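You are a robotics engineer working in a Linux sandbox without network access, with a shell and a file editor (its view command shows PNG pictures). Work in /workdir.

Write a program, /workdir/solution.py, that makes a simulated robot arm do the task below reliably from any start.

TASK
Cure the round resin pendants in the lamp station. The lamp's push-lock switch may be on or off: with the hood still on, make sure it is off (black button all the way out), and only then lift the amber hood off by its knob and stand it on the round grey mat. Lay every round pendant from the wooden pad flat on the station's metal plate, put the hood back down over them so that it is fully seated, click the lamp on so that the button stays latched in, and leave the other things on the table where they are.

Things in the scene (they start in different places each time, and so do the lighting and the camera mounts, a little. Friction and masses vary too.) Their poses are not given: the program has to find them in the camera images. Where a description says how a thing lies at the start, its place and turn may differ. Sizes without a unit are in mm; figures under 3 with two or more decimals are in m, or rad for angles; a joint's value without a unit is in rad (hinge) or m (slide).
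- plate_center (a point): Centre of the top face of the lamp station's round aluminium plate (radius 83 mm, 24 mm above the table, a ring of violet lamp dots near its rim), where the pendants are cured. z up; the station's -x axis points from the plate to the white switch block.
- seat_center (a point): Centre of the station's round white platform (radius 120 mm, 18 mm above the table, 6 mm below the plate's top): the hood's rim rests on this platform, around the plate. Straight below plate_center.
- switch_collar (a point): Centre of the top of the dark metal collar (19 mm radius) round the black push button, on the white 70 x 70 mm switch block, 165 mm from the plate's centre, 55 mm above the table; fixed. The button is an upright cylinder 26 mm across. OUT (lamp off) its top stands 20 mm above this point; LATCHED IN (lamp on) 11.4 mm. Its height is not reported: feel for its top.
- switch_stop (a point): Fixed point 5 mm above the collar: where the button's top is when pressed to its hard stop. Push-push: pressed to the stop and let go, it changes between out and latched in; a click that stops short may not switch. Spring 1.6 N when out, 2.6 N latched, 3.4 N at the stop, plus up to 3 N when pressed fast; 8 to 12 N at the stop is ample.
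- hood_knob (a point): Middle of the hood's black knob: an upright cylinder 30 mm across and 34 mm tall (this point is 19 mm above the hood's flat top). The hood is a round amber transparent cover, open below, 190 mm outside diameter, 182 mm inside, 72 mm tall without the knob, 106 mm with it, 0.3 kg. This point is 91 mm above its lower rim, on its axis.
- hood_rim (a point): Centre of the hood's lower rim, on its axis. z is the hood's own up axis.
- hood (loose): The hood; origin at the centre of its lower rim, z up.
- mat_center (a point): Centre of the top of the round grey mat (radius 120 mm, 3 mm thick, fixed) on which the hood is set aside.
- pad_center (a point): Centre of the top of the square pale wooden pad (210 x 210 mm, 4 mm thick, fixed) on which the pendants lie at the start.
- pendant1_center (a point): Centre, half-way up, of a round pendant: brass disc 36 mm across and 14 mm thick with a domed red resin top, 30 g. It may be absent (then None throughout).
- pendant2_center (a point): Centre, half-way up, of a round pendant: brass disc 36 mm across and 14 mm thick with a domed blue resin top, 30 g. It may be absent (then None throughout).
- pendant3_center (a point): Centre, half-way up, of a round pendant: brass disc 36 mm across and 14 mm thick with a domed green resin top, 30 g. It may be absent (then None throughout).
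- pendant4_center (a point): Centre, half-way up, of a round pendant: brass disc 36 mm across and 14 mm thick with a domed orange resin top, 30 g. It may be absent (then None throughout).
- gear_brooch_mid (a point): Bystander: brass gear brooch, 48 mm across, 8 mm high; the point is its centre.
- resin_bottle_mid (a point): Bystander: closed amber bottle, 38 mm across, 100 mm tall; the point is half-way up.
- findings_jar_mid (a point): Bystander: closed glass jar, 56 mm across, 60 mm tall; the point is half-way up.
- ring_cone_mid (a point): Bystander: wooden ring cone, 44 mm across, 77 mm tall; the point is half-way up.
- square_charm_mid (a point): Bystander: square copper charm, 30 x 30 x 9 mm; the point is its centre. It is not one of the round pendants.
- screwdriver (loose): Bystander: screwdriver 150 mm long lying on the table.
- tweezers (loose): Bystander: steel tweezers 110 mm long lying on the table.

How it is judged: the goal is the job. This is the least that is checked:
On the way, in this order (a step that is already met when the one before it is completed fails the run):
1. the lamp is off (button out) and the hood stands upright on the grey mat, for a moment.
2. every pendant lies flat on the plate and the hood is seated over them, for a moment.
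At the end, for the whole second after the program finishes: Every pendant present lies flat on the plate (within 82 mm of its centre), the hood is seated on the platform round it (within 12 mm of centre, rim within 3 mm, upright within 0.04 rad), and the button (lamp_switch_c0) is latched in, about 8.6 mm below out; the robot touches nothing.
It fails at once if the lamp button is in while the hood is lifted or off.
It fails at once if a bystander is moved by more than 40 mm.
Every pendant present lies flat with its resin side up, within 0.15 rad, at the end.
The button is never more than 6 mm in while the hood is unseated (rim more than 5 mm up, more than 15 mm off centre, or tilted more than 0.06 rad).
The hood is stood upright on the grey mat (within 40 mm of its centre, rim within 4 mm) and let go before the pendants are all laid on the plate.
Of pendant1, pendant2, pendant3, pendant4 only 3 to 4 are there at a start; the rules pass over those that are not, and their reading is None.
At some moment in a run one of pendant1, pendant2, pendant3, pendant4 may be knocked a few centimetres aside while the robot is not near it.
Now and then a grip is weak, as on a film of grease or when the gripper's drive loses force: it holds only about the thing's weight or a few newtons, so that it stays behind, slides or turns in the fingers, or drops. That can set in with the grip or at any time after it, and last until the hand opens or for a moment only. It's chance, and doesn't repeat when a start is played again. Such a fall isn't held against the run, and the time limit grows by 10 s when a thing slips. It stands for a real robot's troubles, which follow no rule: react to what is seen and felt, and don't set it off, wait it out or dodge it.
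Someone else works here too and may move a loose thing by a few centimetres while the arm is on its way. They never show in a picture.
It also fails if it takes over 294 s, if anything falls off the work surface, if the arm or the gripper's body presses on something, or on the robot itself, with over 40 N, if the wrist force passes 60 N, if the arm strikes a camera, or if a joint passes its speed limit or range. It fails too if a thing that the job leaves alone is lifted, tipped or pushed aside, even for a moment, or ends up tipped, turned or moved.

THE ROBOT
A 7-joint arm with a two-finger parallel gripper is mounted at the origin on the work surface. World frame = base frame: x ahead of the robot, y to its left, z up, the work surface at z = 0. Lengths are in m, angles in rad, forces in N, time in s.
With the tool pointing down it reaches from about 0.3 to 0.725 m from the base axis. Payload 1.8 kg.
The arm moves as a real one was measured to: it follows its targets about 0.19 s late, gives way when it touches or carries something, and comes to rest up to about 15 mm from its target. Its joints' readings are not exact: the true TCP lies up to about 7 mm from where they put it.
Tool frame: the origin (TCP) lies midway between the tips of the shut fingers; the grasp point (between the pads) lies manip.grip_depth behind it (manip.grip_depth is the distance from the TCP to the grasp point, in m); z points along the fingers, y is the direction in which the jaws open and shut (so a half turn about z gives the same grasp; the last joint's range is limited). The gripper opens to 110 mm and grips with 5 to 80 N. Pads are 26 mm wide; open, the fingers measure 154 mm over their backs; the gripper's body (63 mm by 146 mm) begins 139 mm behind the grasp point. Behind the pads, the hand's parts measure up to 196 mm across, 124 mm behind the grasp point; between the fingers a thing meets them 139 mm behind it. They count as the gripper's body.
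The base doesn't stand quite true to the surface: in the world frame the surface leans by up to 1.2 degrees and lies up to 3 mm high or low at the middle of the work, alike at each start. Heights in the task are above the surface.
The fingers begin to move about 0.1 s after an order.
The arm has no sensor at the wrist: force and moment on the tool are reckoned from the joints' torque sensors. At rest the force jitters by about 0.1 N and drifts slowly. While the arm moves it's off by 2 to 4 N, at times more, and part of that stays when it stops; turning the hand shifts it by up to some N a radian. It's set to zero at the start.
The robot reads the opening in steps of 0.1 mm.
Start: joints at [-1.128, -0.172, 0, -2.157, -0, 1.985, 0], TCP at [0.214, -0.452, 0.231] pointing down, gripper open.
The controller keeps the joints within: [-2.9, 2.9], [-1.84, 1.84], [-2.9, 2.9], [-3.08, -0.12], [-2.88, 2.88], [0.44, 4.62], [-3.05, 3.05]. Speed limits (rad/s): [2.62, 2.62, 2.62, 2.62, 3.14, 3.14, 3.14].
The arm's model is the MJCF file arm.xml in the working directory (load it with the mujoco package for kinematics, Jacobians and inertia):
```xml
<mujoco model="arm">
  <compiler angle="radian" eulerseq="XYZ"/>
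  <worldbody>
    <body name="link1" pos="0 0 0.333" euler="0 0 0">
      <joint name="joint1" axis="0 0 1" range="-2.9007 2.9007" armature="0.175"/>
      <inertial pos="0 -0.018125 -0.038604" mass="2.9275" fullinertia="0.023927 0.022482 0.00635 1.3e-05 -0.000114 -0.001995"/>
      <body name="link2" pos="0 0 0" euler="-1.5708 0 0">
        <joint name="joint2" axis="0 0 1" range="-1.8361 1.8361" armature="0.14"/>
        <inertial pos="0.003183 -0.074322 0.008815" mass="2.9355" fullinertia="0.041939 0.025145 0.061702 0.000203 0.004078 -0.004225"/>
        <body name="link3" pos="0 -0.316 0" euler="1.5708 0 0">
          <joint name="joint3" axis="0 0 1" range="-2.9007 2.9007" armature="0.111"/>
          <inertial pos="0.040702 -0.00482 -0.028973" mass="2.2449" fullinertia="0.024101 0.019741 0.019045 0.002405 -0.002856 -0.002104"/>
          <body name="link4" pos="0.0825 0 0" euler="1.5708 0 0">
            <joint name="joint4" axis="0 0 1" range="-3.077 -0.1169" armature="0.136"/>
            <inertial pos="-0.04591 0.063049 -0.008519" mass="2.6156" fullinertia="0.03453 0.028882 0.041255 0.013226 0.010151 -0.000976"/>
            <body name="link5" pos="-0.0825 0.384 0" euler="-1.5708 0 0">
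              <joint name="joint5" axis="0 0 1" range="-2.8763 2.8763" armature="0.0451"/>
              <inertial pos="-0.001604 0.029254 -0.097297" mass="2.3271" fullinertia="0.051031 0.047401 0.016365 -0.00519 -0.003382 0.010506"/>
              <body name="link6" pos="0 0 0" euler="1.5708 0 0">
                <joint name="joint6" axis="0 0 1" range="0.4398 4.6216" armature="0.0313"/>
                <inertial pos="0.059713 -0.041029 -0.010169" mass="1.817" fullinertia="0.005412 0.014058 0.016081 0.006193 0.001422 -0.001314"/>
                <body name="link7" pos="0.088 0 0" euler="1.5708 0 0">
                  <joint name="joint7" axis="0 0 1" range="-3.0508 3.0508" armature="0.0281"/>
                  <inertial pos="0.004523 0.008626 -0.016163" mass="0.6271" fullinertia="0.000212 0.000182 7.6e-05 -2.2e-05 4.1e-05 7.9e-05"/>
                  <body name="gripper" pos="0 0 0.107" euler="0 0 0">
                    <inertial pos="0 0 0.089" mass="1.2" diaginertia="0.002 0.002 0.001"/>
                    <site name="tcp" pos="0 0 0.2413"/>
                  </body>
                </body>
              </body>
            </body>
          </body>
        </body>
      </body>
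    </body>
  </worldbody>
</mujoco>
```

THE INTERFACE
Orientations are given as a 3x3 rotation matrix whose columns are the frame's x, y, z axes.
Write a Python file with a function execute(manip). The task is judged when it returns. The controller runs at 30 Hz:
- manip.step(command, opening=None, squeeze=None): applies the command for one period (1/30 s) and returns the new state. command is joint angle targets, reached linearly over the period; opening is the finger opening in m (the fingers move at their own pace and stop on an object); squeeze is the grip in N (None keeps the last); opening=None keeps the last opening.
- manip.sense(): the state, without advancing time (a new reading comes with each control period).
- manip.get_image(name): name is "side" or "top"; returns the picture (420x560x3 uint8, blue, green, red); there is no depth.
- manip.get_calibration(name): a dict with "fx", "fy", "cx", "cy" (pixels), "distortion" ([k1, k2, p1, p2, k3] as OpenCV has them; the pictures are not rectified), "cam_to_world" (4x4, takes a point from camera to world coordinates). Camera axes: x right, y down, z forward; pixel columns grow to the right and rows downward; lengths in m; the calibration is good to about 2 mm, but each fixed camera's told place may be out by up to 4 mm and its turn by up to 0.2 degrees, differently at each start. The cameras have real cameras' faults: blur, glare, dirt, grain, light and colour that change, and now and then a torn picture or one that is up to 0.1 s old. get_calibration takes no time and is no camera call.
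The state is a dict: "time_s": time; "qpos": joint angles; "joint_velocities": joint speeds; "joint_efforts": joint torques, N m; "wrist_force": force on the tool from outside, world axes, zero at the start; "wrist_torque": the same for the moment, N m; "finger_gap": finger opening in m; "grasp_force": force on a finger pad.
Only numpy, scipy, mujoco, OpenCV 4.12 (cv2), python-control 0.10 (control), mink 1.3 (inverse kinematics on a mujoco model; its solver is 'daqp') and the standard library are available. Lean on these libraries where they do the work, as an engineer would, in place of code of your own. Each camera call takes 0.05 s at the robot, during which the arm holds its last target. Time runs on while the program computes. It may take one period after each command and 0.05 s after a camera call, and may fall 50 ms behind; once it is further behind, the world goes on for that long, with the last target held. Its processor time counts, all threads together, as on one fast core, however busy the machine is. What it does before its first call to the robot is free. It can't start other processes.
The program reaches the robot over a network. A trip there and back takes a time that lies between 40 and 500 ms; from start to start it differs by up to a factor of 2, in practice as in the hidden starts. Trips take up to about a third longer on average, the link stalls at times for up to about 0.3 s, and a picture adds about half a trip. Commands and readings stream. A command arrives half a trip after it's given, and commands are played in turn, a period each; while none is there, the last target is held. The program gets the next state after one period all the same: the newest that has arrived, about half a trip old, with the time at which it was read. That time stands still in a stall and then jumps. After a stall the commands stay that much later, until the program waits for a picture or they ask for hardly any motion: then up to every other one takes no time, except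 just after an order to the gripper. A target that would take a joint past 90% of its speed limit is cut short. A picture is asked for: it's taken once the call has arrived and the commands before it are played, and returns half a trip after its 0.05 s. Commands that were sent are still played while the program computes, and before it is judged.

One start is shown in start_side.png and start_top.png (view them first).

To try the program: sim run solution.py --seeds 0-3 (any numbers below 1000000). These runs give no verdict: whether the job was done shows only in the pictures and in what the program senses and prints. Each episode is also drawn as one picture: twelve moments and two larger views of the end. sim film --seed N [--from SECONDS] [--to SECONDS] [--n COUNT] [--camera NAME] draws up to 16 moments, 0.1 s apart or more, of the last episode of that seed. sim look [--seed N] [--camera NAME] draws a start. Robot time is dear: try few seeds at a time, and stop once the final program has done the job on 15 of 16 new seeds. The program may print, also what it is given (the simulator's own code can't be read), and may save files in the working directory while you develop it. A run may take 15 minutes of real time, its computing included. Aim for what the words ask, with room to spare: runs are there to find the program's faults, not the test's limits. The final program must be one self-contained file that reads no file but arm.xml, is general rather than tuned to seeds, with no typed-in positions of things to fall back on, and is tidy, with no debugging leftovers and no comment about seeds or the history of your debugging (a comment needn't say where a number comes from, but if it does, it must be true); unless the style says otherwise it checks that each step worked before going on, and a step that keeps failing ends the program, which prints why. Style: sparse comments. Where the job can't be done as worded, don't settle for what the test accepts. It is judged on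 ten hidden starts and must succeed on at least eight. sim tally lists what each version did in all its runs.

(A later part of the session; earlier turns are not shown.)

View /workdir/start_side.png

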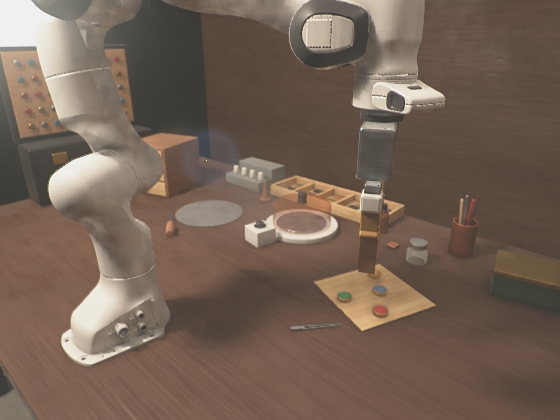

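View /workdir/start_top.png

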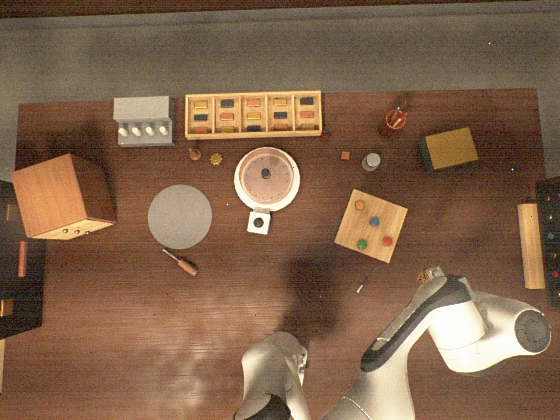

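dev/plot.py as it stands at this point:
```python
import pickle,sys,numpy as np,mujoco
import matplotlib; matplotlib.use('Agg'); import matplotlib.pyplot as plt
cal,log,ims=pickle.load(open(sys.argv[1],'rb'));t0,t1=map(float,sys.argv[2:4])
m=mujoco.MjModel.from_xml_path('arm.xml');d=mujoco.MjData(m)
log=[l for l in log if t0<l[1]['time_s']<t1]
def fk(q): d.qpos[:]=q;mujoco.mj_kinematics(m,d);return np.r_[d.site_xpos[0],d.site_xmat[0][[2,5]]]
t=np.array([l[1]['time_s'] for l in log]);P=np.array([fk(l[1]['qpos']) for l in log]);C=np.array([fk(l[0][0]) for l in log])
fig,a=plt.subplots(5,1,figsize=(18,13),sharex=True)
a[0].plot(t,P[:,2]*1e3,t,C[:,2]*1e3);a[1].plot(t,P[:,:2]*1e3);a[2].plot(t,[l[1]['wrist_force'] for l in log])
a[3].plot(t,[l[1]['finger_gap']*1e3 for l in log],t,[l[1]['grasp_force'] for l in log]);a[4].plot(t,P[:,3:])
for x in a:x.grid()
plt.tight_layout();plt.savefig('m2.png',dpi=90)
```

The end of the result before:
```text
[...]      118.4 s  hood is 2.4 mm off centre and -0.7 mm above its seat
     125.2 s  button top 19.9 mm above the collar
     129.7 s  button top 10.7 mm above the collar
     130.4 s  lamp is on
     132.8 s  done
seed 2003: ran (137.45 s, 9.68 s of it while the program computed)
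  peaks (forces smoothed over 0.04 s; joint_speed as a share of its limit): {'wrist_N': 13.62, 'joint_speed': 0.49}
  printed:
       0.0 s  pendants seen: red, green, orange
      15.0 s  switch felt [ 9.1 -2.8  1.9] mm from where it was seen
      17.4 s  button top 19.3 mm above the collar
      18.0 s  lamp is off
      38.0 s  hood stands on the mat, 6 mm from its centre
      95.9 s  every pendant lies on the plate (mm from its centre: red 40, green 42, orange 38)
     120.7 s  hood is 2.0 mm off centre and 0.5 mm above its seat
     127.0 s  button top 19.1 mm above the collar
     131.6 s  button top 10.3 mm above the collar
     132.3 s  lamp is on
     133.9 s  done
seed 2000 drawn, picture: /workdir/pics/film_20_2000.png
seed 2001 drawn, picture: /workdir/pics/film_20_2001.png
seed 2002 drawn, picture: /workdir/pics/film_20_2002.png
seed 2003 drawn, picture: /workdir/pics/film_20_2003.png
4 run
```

```bash
cd /workdir; sim film --seed 2000 --n 2 --camera top; python3 -c "
import cv2,glob,os
f=max(glob.glob('pics/*'),key=os.path.getmtime);print(f,cv2.imread(f).shape);cv2.imwrite('m1.png',cv2.imread(f))"
```

View /workdir/m1.png

```bash
cd /workdir; sim run solution.py --seeds 2004-2007 2>&1 | tee data/g2.txt
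```

```text
picture: /workdir/pics/part_0_2000.png
pics/part_0_2000.png (450, 1200, 3)
```

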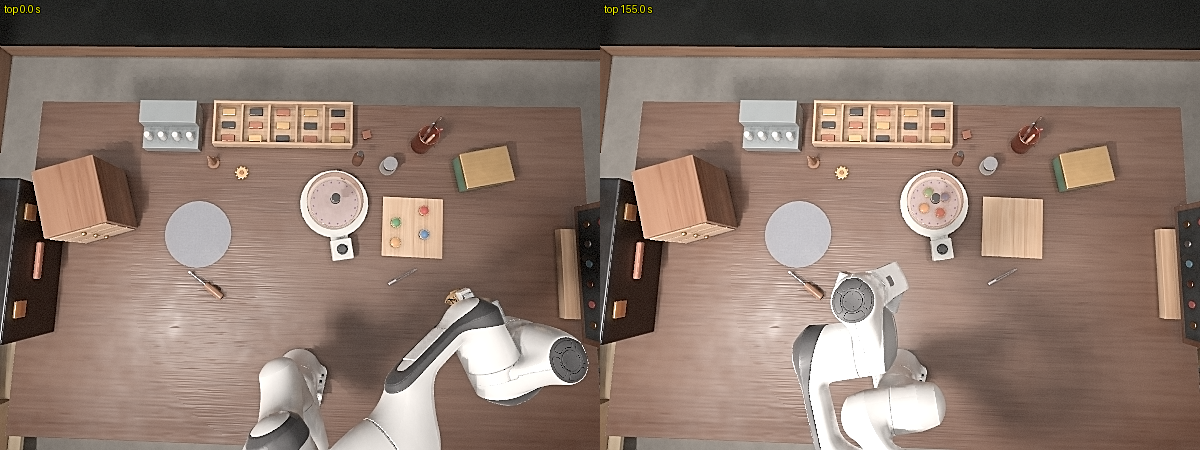

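```text
seed 2004: ran (154.77 s, 9.44 s of it while the program computed)
  peaks (forces smoothed over 0.04 s; joint_speed as a share of its limit): {'wrist_N': 13.86, 'joint_speed': 0.46}; upsets: ['pendant1 knocked at 37.8 s']
  printed:
       0.0 s  pendants seen: blue, red, green, orange
      15.6 s  switch felt [ 4.7 -3.9 -1.9] mm from where it was seen
      18.7 s  button top 10.8 mm above the collar
      22.2 s  button top 19.9 mm above the collar
      22.9 s  lamp is off
      41.1 s  hood stands on the mat, 6 mm from its centre
     113.3 s  every pendant lies on the plate (mm from its centre: orange 41, blue 42, red 44, green 41)
     138.2 s  hood is 1.4 mm off centre and 0.0 mm above its seat
     144.3 s  button top 20.2 mm above the collar
     149.1 s  button top 10.9 mm above the collar
     149.8 s  lamp is on
     151.3 s  done
seed 2005: ran (132.17 s, 9.91 s of it while the program computed)
  peaks (forces smoothed over 0.04 s; joint_speed as a share of its limit): {'wrist_N': 12.1, 'joint_speed': 0.46}; upsets: ['pendant1 knocked at 24.8 s']
  printed:
       0.0 s  pendants seen: blue, green, red
      13.7 s  switch felt [ 4.5 -3.6  1. ] mm from where it was seen
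      16.5 s  button top 10.9 mm above the collar
      20.0 s  button top 20.1 mm above the collar
      20.6 s  lamp is off
      38.9 s  hood stands on the mat, 5 mm from its centre
      91.7 s  every pendant lies on the plate (mm from its centre: red 42, green 40, blue 40)
     116.2 s  hood is 1.1 mm off centre and -0.2 mm above its seat
     122.0 s  button top 19.9 mm above the collar
     126.5 s  button top 10.9 mm above the collar
     127.2 s  lamp is on
     128.8 s  done
seed 2006: ran (160.02 s, 11.82 s of it while the program computed)
  peaks (forces smoothed over 0.04 s; joint_speed as a share of its limit): {'wrist_N': 12.01, 'joint_speed': 0.48}; upsets: ['pendant2 knocked at 51.2 s']
  printed:
       0.0 s  pendants seen: blue, green, red, orange
      15.2 s  switch felt [ 2.5 -0.8  0.7] mm from where it was seen
      18.6 s  button top 20.0 mm above the collar
      19.2 s  lamp is off
      38.6 s  hood stands on the mat, 2 mm from its centre
     117.2 s  every pendant lies on the plate (mm from its centre: blue 42, red 42, orange 41, green 44)
     142.2 s  hood is 1.6 mm off centre and 0.1 mm above its seat
     149.1 s  button top 20.2 mm above the collar
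     153.5 s  button top 11.0 mm above the collar
     154.2 s  lamp is on
     156.4 s  done
seed 2007: ran (160.72 s, 10.88 s of it while the program computed)
  peaks (forces smoothed over 0.04 s; joint_speed as a share of its limit): {'wrist_N': 14.79, 'joint_speed': 0.48}; upsets: ['pendant2 knocked at 33.4 s']
  printed:
       0.0 s  pendants seen: blue, green, red, orange
      15.0 s  switch felt [ 5.8 -2.6  1.2] mm from where it was seen
      18.8 s  button top 10.5 mm above the collar
      22.5 s  button top 19.5 mm above the collar
      23.2 s  lamp is off
      42.7 s  hood stands on the mat, 3 mm from its centre
     118.9 s  every pendant lies on the plate (mm from its centre: orange 40, red 41, green 45, blue 44)
     143.7 s  hood is 2.5 mm off centre and -0.8 mm above its seat
     150.3 s  button top 19.8 mm above the collar
     154.8 s  button top 10.4 mm above the collar
     155.5 s  lamp is on
     157.3 s  done
seed 2004 drawn, picture: /workdir/pics/film_24_2004.png
seed 2005 drawn, picture: /workdir/pics/film_24_2005.png
seed 2006 drawn, picture: /workdir/pics/film_24_2006.png
seed 2007 drawn, picture: /workdir/pics/film_24_2007.png
4 run
```

```bash
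cd /workdir; sim run solution.py --seeds 2008-2011 2>&1 | tee data/g3.txt
```

```text
seed 2008: ran (157.15 s, 10.72 s of it while the program computed)
  peaks (forces smoothed over 0.04 s; joint_speed as a share of its limit): {'wrist_N': 14.86, 'joint_speed': 0.47}; upsets: ['pendant1 knocked at 10.0 s']
  printed:
       0.0 s  pendants seen: blue, green, red, orange
      17.1 s  switch felt [7.8 3.5 3. ] mm from where it was seen
      19.9 s  button top 20.0 mm above the collar
      20.5 s  lamp is off
      38.5 s  hood stands on the mat, 8 mm from its centre
     112.1 s  every pendant lies on the plate (mm from its centre: red 43, blue 44, green 41, orange 41)
     138.4 s  hood is 3.2 mm off centre and -0.4 mm above its seat
     145.8 s  button top 20.2 mm above the collar
     150.8 s  button top 10.8 mm above the collar
     151.4 s  lamp is on
     153.8 s  done
seed 2009: ran (137.52 s, 9.18 s of it while the program computed)
  peaks (forces smoothed over 0.04 s; joint_speed as a share of its limit): {'wrist_N': 15.03, 'joint_speed': 0.47}; upsets: ['pendant2 knocked at 42.5 s']
  printed:
       0.0 s  pendants seen: blue, orange, red
      16.7 s  switch felt [ 7.4 -5.9 -0.9] mm from where it was seen
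      20.6 s  button top 10.5 mm above the collar
      24.5 s  button top 19.7 mm above the collar
      25.2 s  lamp is off
      42.9 s  hood stands on the mat, 18 mm from its centre
      97.3 s  every pendant lies on the plate (mm from its centre: red 41, blue 43, orange 39)
     121.1 s  hood is 0.7 mm off centre and -0.4 mm above its seat
     127.3 s  button top 19.6 mm above the collar
     131.8 s  button top 10.3 mm above the collar
     132.4 s  lamp is on
     134.1 s  done
seed 2010: ran (159.6 s, 11.58 s of it while the program computed)
  peaks (forces smoothed over 0.04 s; joint_speed as a share of its limit): {'wrist_N': 14.16, 'joint_speed': 0.49}; upsets: ['pendant1 knocked at 25.7 s']
  printed:
       0.0 s  pendants seen: blue, green, red, orange
      16.4 s  switch felt [10.  -2.5  2.9] mm from where it was seen
      19.2 s  button top 19.7 mm above the collar
      19.8 s  lamp is off
      38.3 s  hood stands on the mat, 16 mm from its centre
     114.6 s  every pendant lies on the plate (mm from its centre: orange 43, blue 45, red 47, green 41)
     140.5 s  hood is 3.9 mm off centre and -0.5 mm above its seat
     148.2 s  button top 19.6 mm above the collar
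     152.8 s  button top 10.6 mm above the collar
     153.5 s  lamp is on
     155.7 s  done
seed 2011: ran (140.1 s, 10.06 s of it while the program computed)
  peaks (forces smoothed over 0.04 s; joint_speed as a share of its limit): {'wrist_N': 15.65, 'joint_speed': 0.48}; upsets: ['pendant4 knocked at 40.6 s']
  printed:
       0.0 s  pendants seen: blue, red, orange
      16.0 s  switch felt [ 4.1 -1.8 -0.9] mm from where it was seen
      19.3 s  button top 11.1 mm above the collar
      22.9 s  button top 20.3 mm above the collar
      23.5 s  lamp is off
      40.9 s  hood stands on the mat, 17 mm from its centre
      96.5 s  every pendant lies on the plate (mm from its centre: orange 42, red 41, blue 41)
     121.3 s  hood is 2.8 mm off centre and -0.6 mm above its seat
     128.5 s  button top 20.2 mm above the collar
     133.2 s  button top 11.1 mm above the collar
     133.8 s  lamp is on
     136.2 s  done
seed 2008 drawn, picture: /workdir/pics/film_28_2008.png
seed 2009 drawn, picture: /workdir/pics/film_28_2009.png
seed 2010 drawn, picture: /workdir/pics/film_28_2010.png
seed 2011 drawn, picture: /workdir/pics/film_28_2011.png
4 run
```

```bash
cd /workdir; sim run solution.py --seeds 2012-2015 2>&1 | tee data/g4.txt
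```

```text
seed 2012: ran (158.57 s, 10.54 s of it while the program computed)
  peaks (forces smoothed over 0.04 s; joint_speed as a share of its limit): {'wrist_N': 11.55, 'joint_speed': 0.5}; upsets: ['pendant3 knocked at 53.5 s']
  printed:
       0.0 s  pendants seen: blue, green, red, orange
      16.1 s  switch felt [ 6.6 -0.8 -0.4] mm from where it was seen
      18.6 s  button top 19.8 mm above the collar
      19.3 s  lamp is off
      37.2 s  hood stands on the mat, 3 mm from its centre
     113.4 s  every pendant lies on the plate (mm from its centre: red 38, blue 43, green 43, orange 41)
     140.3 s  hood is 3.7 mm off centre and 0.3 mm above its seat
     147.3 s  button top 19.8 mm above the collar
     151.8 s  button top 10.5 mm above the collar
     152.3 s  lamp is on
     154.9 s  done
seed 2013: ran (166.65 s, 11.21 s of it while the program computed)
  peaks (forces smoothed over 0.04 s; joint_speed as a share of its limit): {'wrist_N': 12.71, 'joint_speed': 0.49}; upsets: ['pendant4 knocked at 36.8 s']
  printed:
       0.0 s  pendants seen: blue, green, red, orange
      17.6 s  switch felt [8.  2.8 3.2] mm from where it was seen
      20.8 s  button top 11.0 mm above the collar
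      24.4 s  button top 20.4 mm above the collar
      25.0 s  lamp is off
      42.6 s  hood stands on the mat, 2 mm from its centre
     123.6 s  every pendant lies on the plate (mm from its centre: red 41, green 45, blue 44, orange 44)
     148.6 s  hood is 2.3 mm off centre and -0.6 mm above its seat
     155.3 s  button top 20.2 mm above the collar
     160.1 s  button top 11.0 mm above the collar
     160.8 s  lamp is on
     162.9 s  done
seed 2014: ran (154.74 s, 10.53 s of it while the program computed)
  peaks (forces smoothed over 0.04 s; joint_speed as a share of its limit): {'wrist_N': 11.85, 'joint_speed': 0.47}; upsets: ['pendant3 knocked at 52.0 s']
  printed:
       0.0 s  pendants seen: green, blue, red, orange
      16.6 s  switch felt [6.5 0.2 0.7] mm from where it was seen
      19.8 s  button top 10.8 mm above the collar
      23.3 s  button top 19.9 mm above the collar
      23.9 s  lamp is off
      41.5 s  hood stands on the mat, 6 mm from its centre
     113.4 s  every pendant lies on the plate (mm from its centre: orange 42, red 40, green 43, blue 47)
     138.6 s  hood is 3.7 mm off centre and -0.5 mm above its seat
     144.9 s  button top 19.7 mm above the collar
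     149.2 s  button top 10.6 mm above the collar
     149.9 s  lamp is on
     151.6 s  done
seed 2015: ran (154.22 s, 11.18 s of it while the program computed)
  peaks (forces smoothed over 0.04 s; joint_speed as a share of its limit): {'wrist_N': 12.54, 'joint_speed': 0.51}
  printed:
       0.0 s  pendants seen: blue, green, orange, red
      14.6 s  switch felt [ 2.3 -5.8 -2.1] mm from where it was seen
      17.5 s  button top 19.9 mm above the collar
      18.2 s  lamp is off
      37.7 s  hood stands on the mat, 5 mm from its centre
     110.5 s  every pendant lies on the plate (mm from its centre: red 40, green 44, orange 43, blue 43)
     137.5 s  hood is 2.4 mm off centre and -0.2 mm above its seat
     143.5 s  button top 20.3 mm above the collar
     148.2 s  button top 11.0 mm above the collar
     148.8 s  lamp is on
     150.6 s  done
seed 2012 drawn, picture: /workdir/pics/film_32_2012.png
seed 2013 drawn, picture: /workdir/pics/film_32_2013.png
seed 2014 drawn, picture: /workdir/pics/film_32_2014.png
seed 2015 drawn, picture: /workdir/pics/film_32_2015.png
4 run
```

```bash
cd /workdir; mkdir -p data/ends; for s in $(seq 2000 2015); do f=$(sim film --seed $s --n 2 --camera top | awk '{print $2}'); cp $f data/ends/$s.png; done; python3 - <<'E'
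import cv2,numpy as np
out=[];Z=[]
for s in range(2000,2016):
    im=cv2.imread(f'data/ends/{s}.png');a,b=im[110:330,110:490],im[110:330,710:1090]
    d=np.abs(cv2.GaussianBlur(a.astype('f4'),(0,0),1)-cv2.GaussianBlur(b.astype('f4'),(0,0),1)).max(2)>22
    v=cv2.resize(b,None,fx=1.3,fy=1.3,interpolation=cv2.INTER_CUBIC);m=cv2.resize(d.astype('u1'),v.shape[1::-1],interpolation=cv2.INTER_NEAREST)
    cv2.drawContours(v,cv2.findContours(m,cv2.RETR_EXTERNAL,cv2.CHAIN_APPROX_NONE)[0],-1,(255,255,0),1);cv2.putText(v,str(s),(4,18),0,.6,(0,255,255),2);out.append(v)
cv2.imwrite('m1.png',np.vstack([np.hstack(out[i:i+4]) for i in range(0,16,4)]))
E
md5sum solution.py; sim tally
```

View /workdir/m1.png

```text
c3a9929842df533ecf315926cc6dee39  solution.py
version 1, dev/probe0.py: 1 runs, on seeds 0; peak wrist force 1 N, highest fall 0 mm, largest shift of a thing to be left alone 0 mm
version 2, dev/probe1.py: 1 runs, on seeds 9; peak wrist force 28 N, highest fall 0 mm, largest shift of a thing to be left alone 0 mm
version 3, dev/recorded.py: 1 runs, on seeds 0; peak wrist force 10 N, highest fall 0 mm, largest shift of a thing to be left alone 0 mm
version 4, dev/recorded.py: 1 runs, on seeds 0; peak wrist force 11 N, highest fall 0 mm, largest shift of a thing to be left alone 0 mm
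version 5, dev/recorded.py: 3 runs, on seeds 9,11,18; peak wrist force 17 N, highest fall 0 mm, largest shift of a thing to be left alone 0 mm
version 6, dev/inj1.py: 2 runs, on seeds 5,24; peak wrist force 13 N, highest fall 67 mm, largest shift of a thing to be left alone 0 mm
version 7, dev/inj2.py: 1 runs, on seeds 24; peak wrist force 12 N, highest fall 0 mm, largest shift of a thing to be left alone 36 mm
version 8, solution.py: 4 runs, on seeds 1000-1003; peak wrist force 14 N, highest fall 1 mm, largest shift of a thing to be left alone 0 mm
version 9, solution.py: 1 runs, on seeds 1001; peak wrist force 13 N, highest fall 0 mm, largest shift of a thing to be left alone 0 mm
version 10, dev/recorded.py: 1 runs, on seeds 1001; peak wrist force 12 N, highest fall 0 mm, largest shift of a thing to be left alone 0 mm
version 11, solution.py as it stands: 16 runs, on seeds 2000-2015; peak wrist force 16 N, highest fall 0 mm, largest shift of a thing to be left alone 0 mm
```

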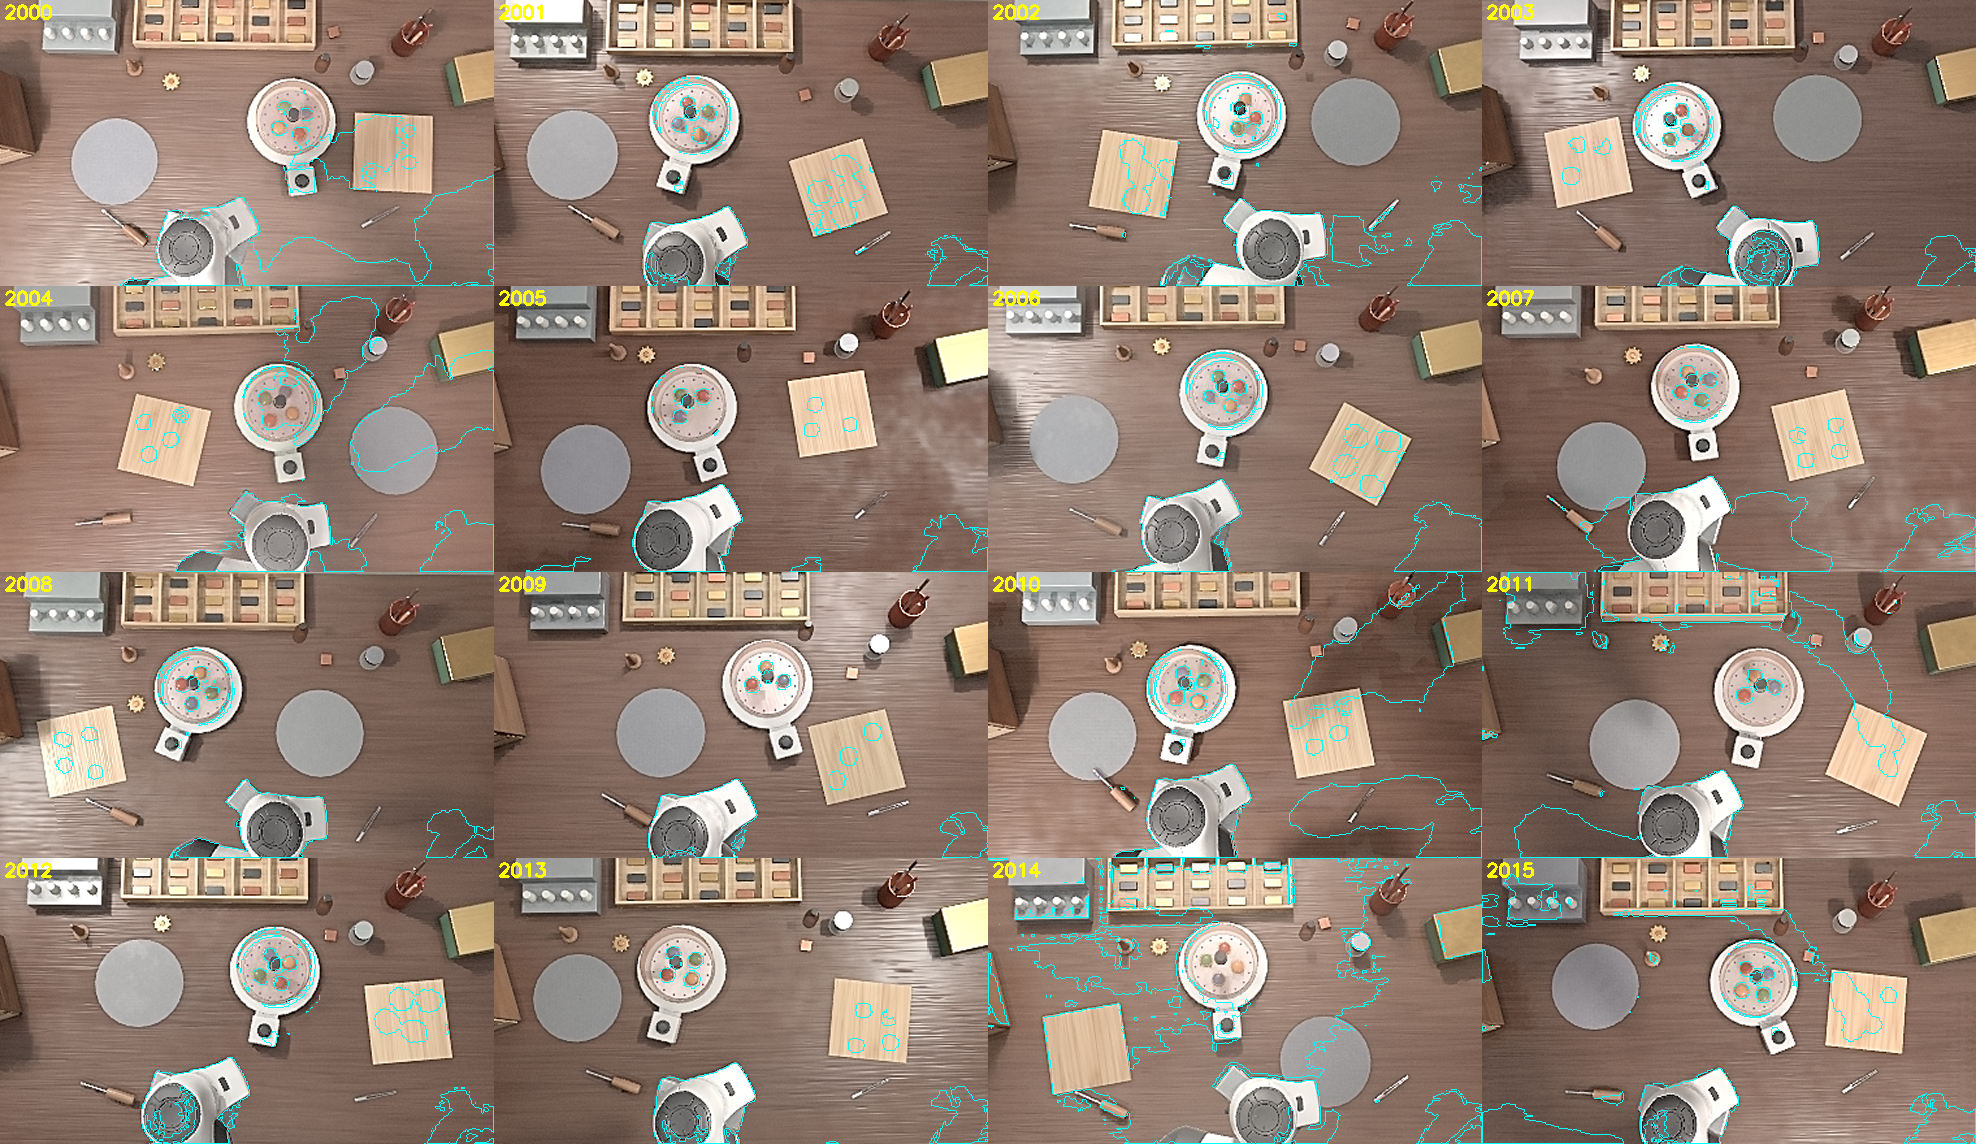

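```bash
cd /workdir; python3 - <<'E'
exec(open('solution.py').read())
import pickle
np.set_printoptions(precision=0,suppress=True)
cal,log,ims=pickle.load(open('data/r_353286.pkl','rb'));G=[]
for t,n,im in ims:
    if n=='side': G.append([t,[]])
    else: G[-1][1].append(im)
G=[g for g in G if g[1]];out=[]
for t,T in G:
    im=np.median(T[:3],0).astype('f4');h=find_hood(lambda z:Plan(im,cal['top'],z),np.array([.395,.45]),MAT_Z);print(round(t),None if h is None else h*1e3)
    v=cv2.resize(im[190:300,110:230].astype('u1'),None,fx=2.7,fy=2.7,interpolation=cv2.INTER_CUBIC);cv2.putText(v,'%.0fs'%t,(4,18),0,.6,(0,255,255),2);out.append(v)
out+=[out[0]*0]*(-len(out)%6);cv2.imwrite('m1.png',np.vstack([np.hstack(out[i:i+6]) for i in range(0,len(out),6)]))
E
python3 dev/plot.py data/r_353286.pkl 103 116
```

View /workdir/m1.png

View /workdir/m2.png

```text
0 None
35 [389. 450.]
45 [389. 450.]
62 [389. 450.]
84 [389. 450.]
102 [389. 450.]
117 [389. 451.]
140 None
160 [389. 450.]
184 None
198 None
```

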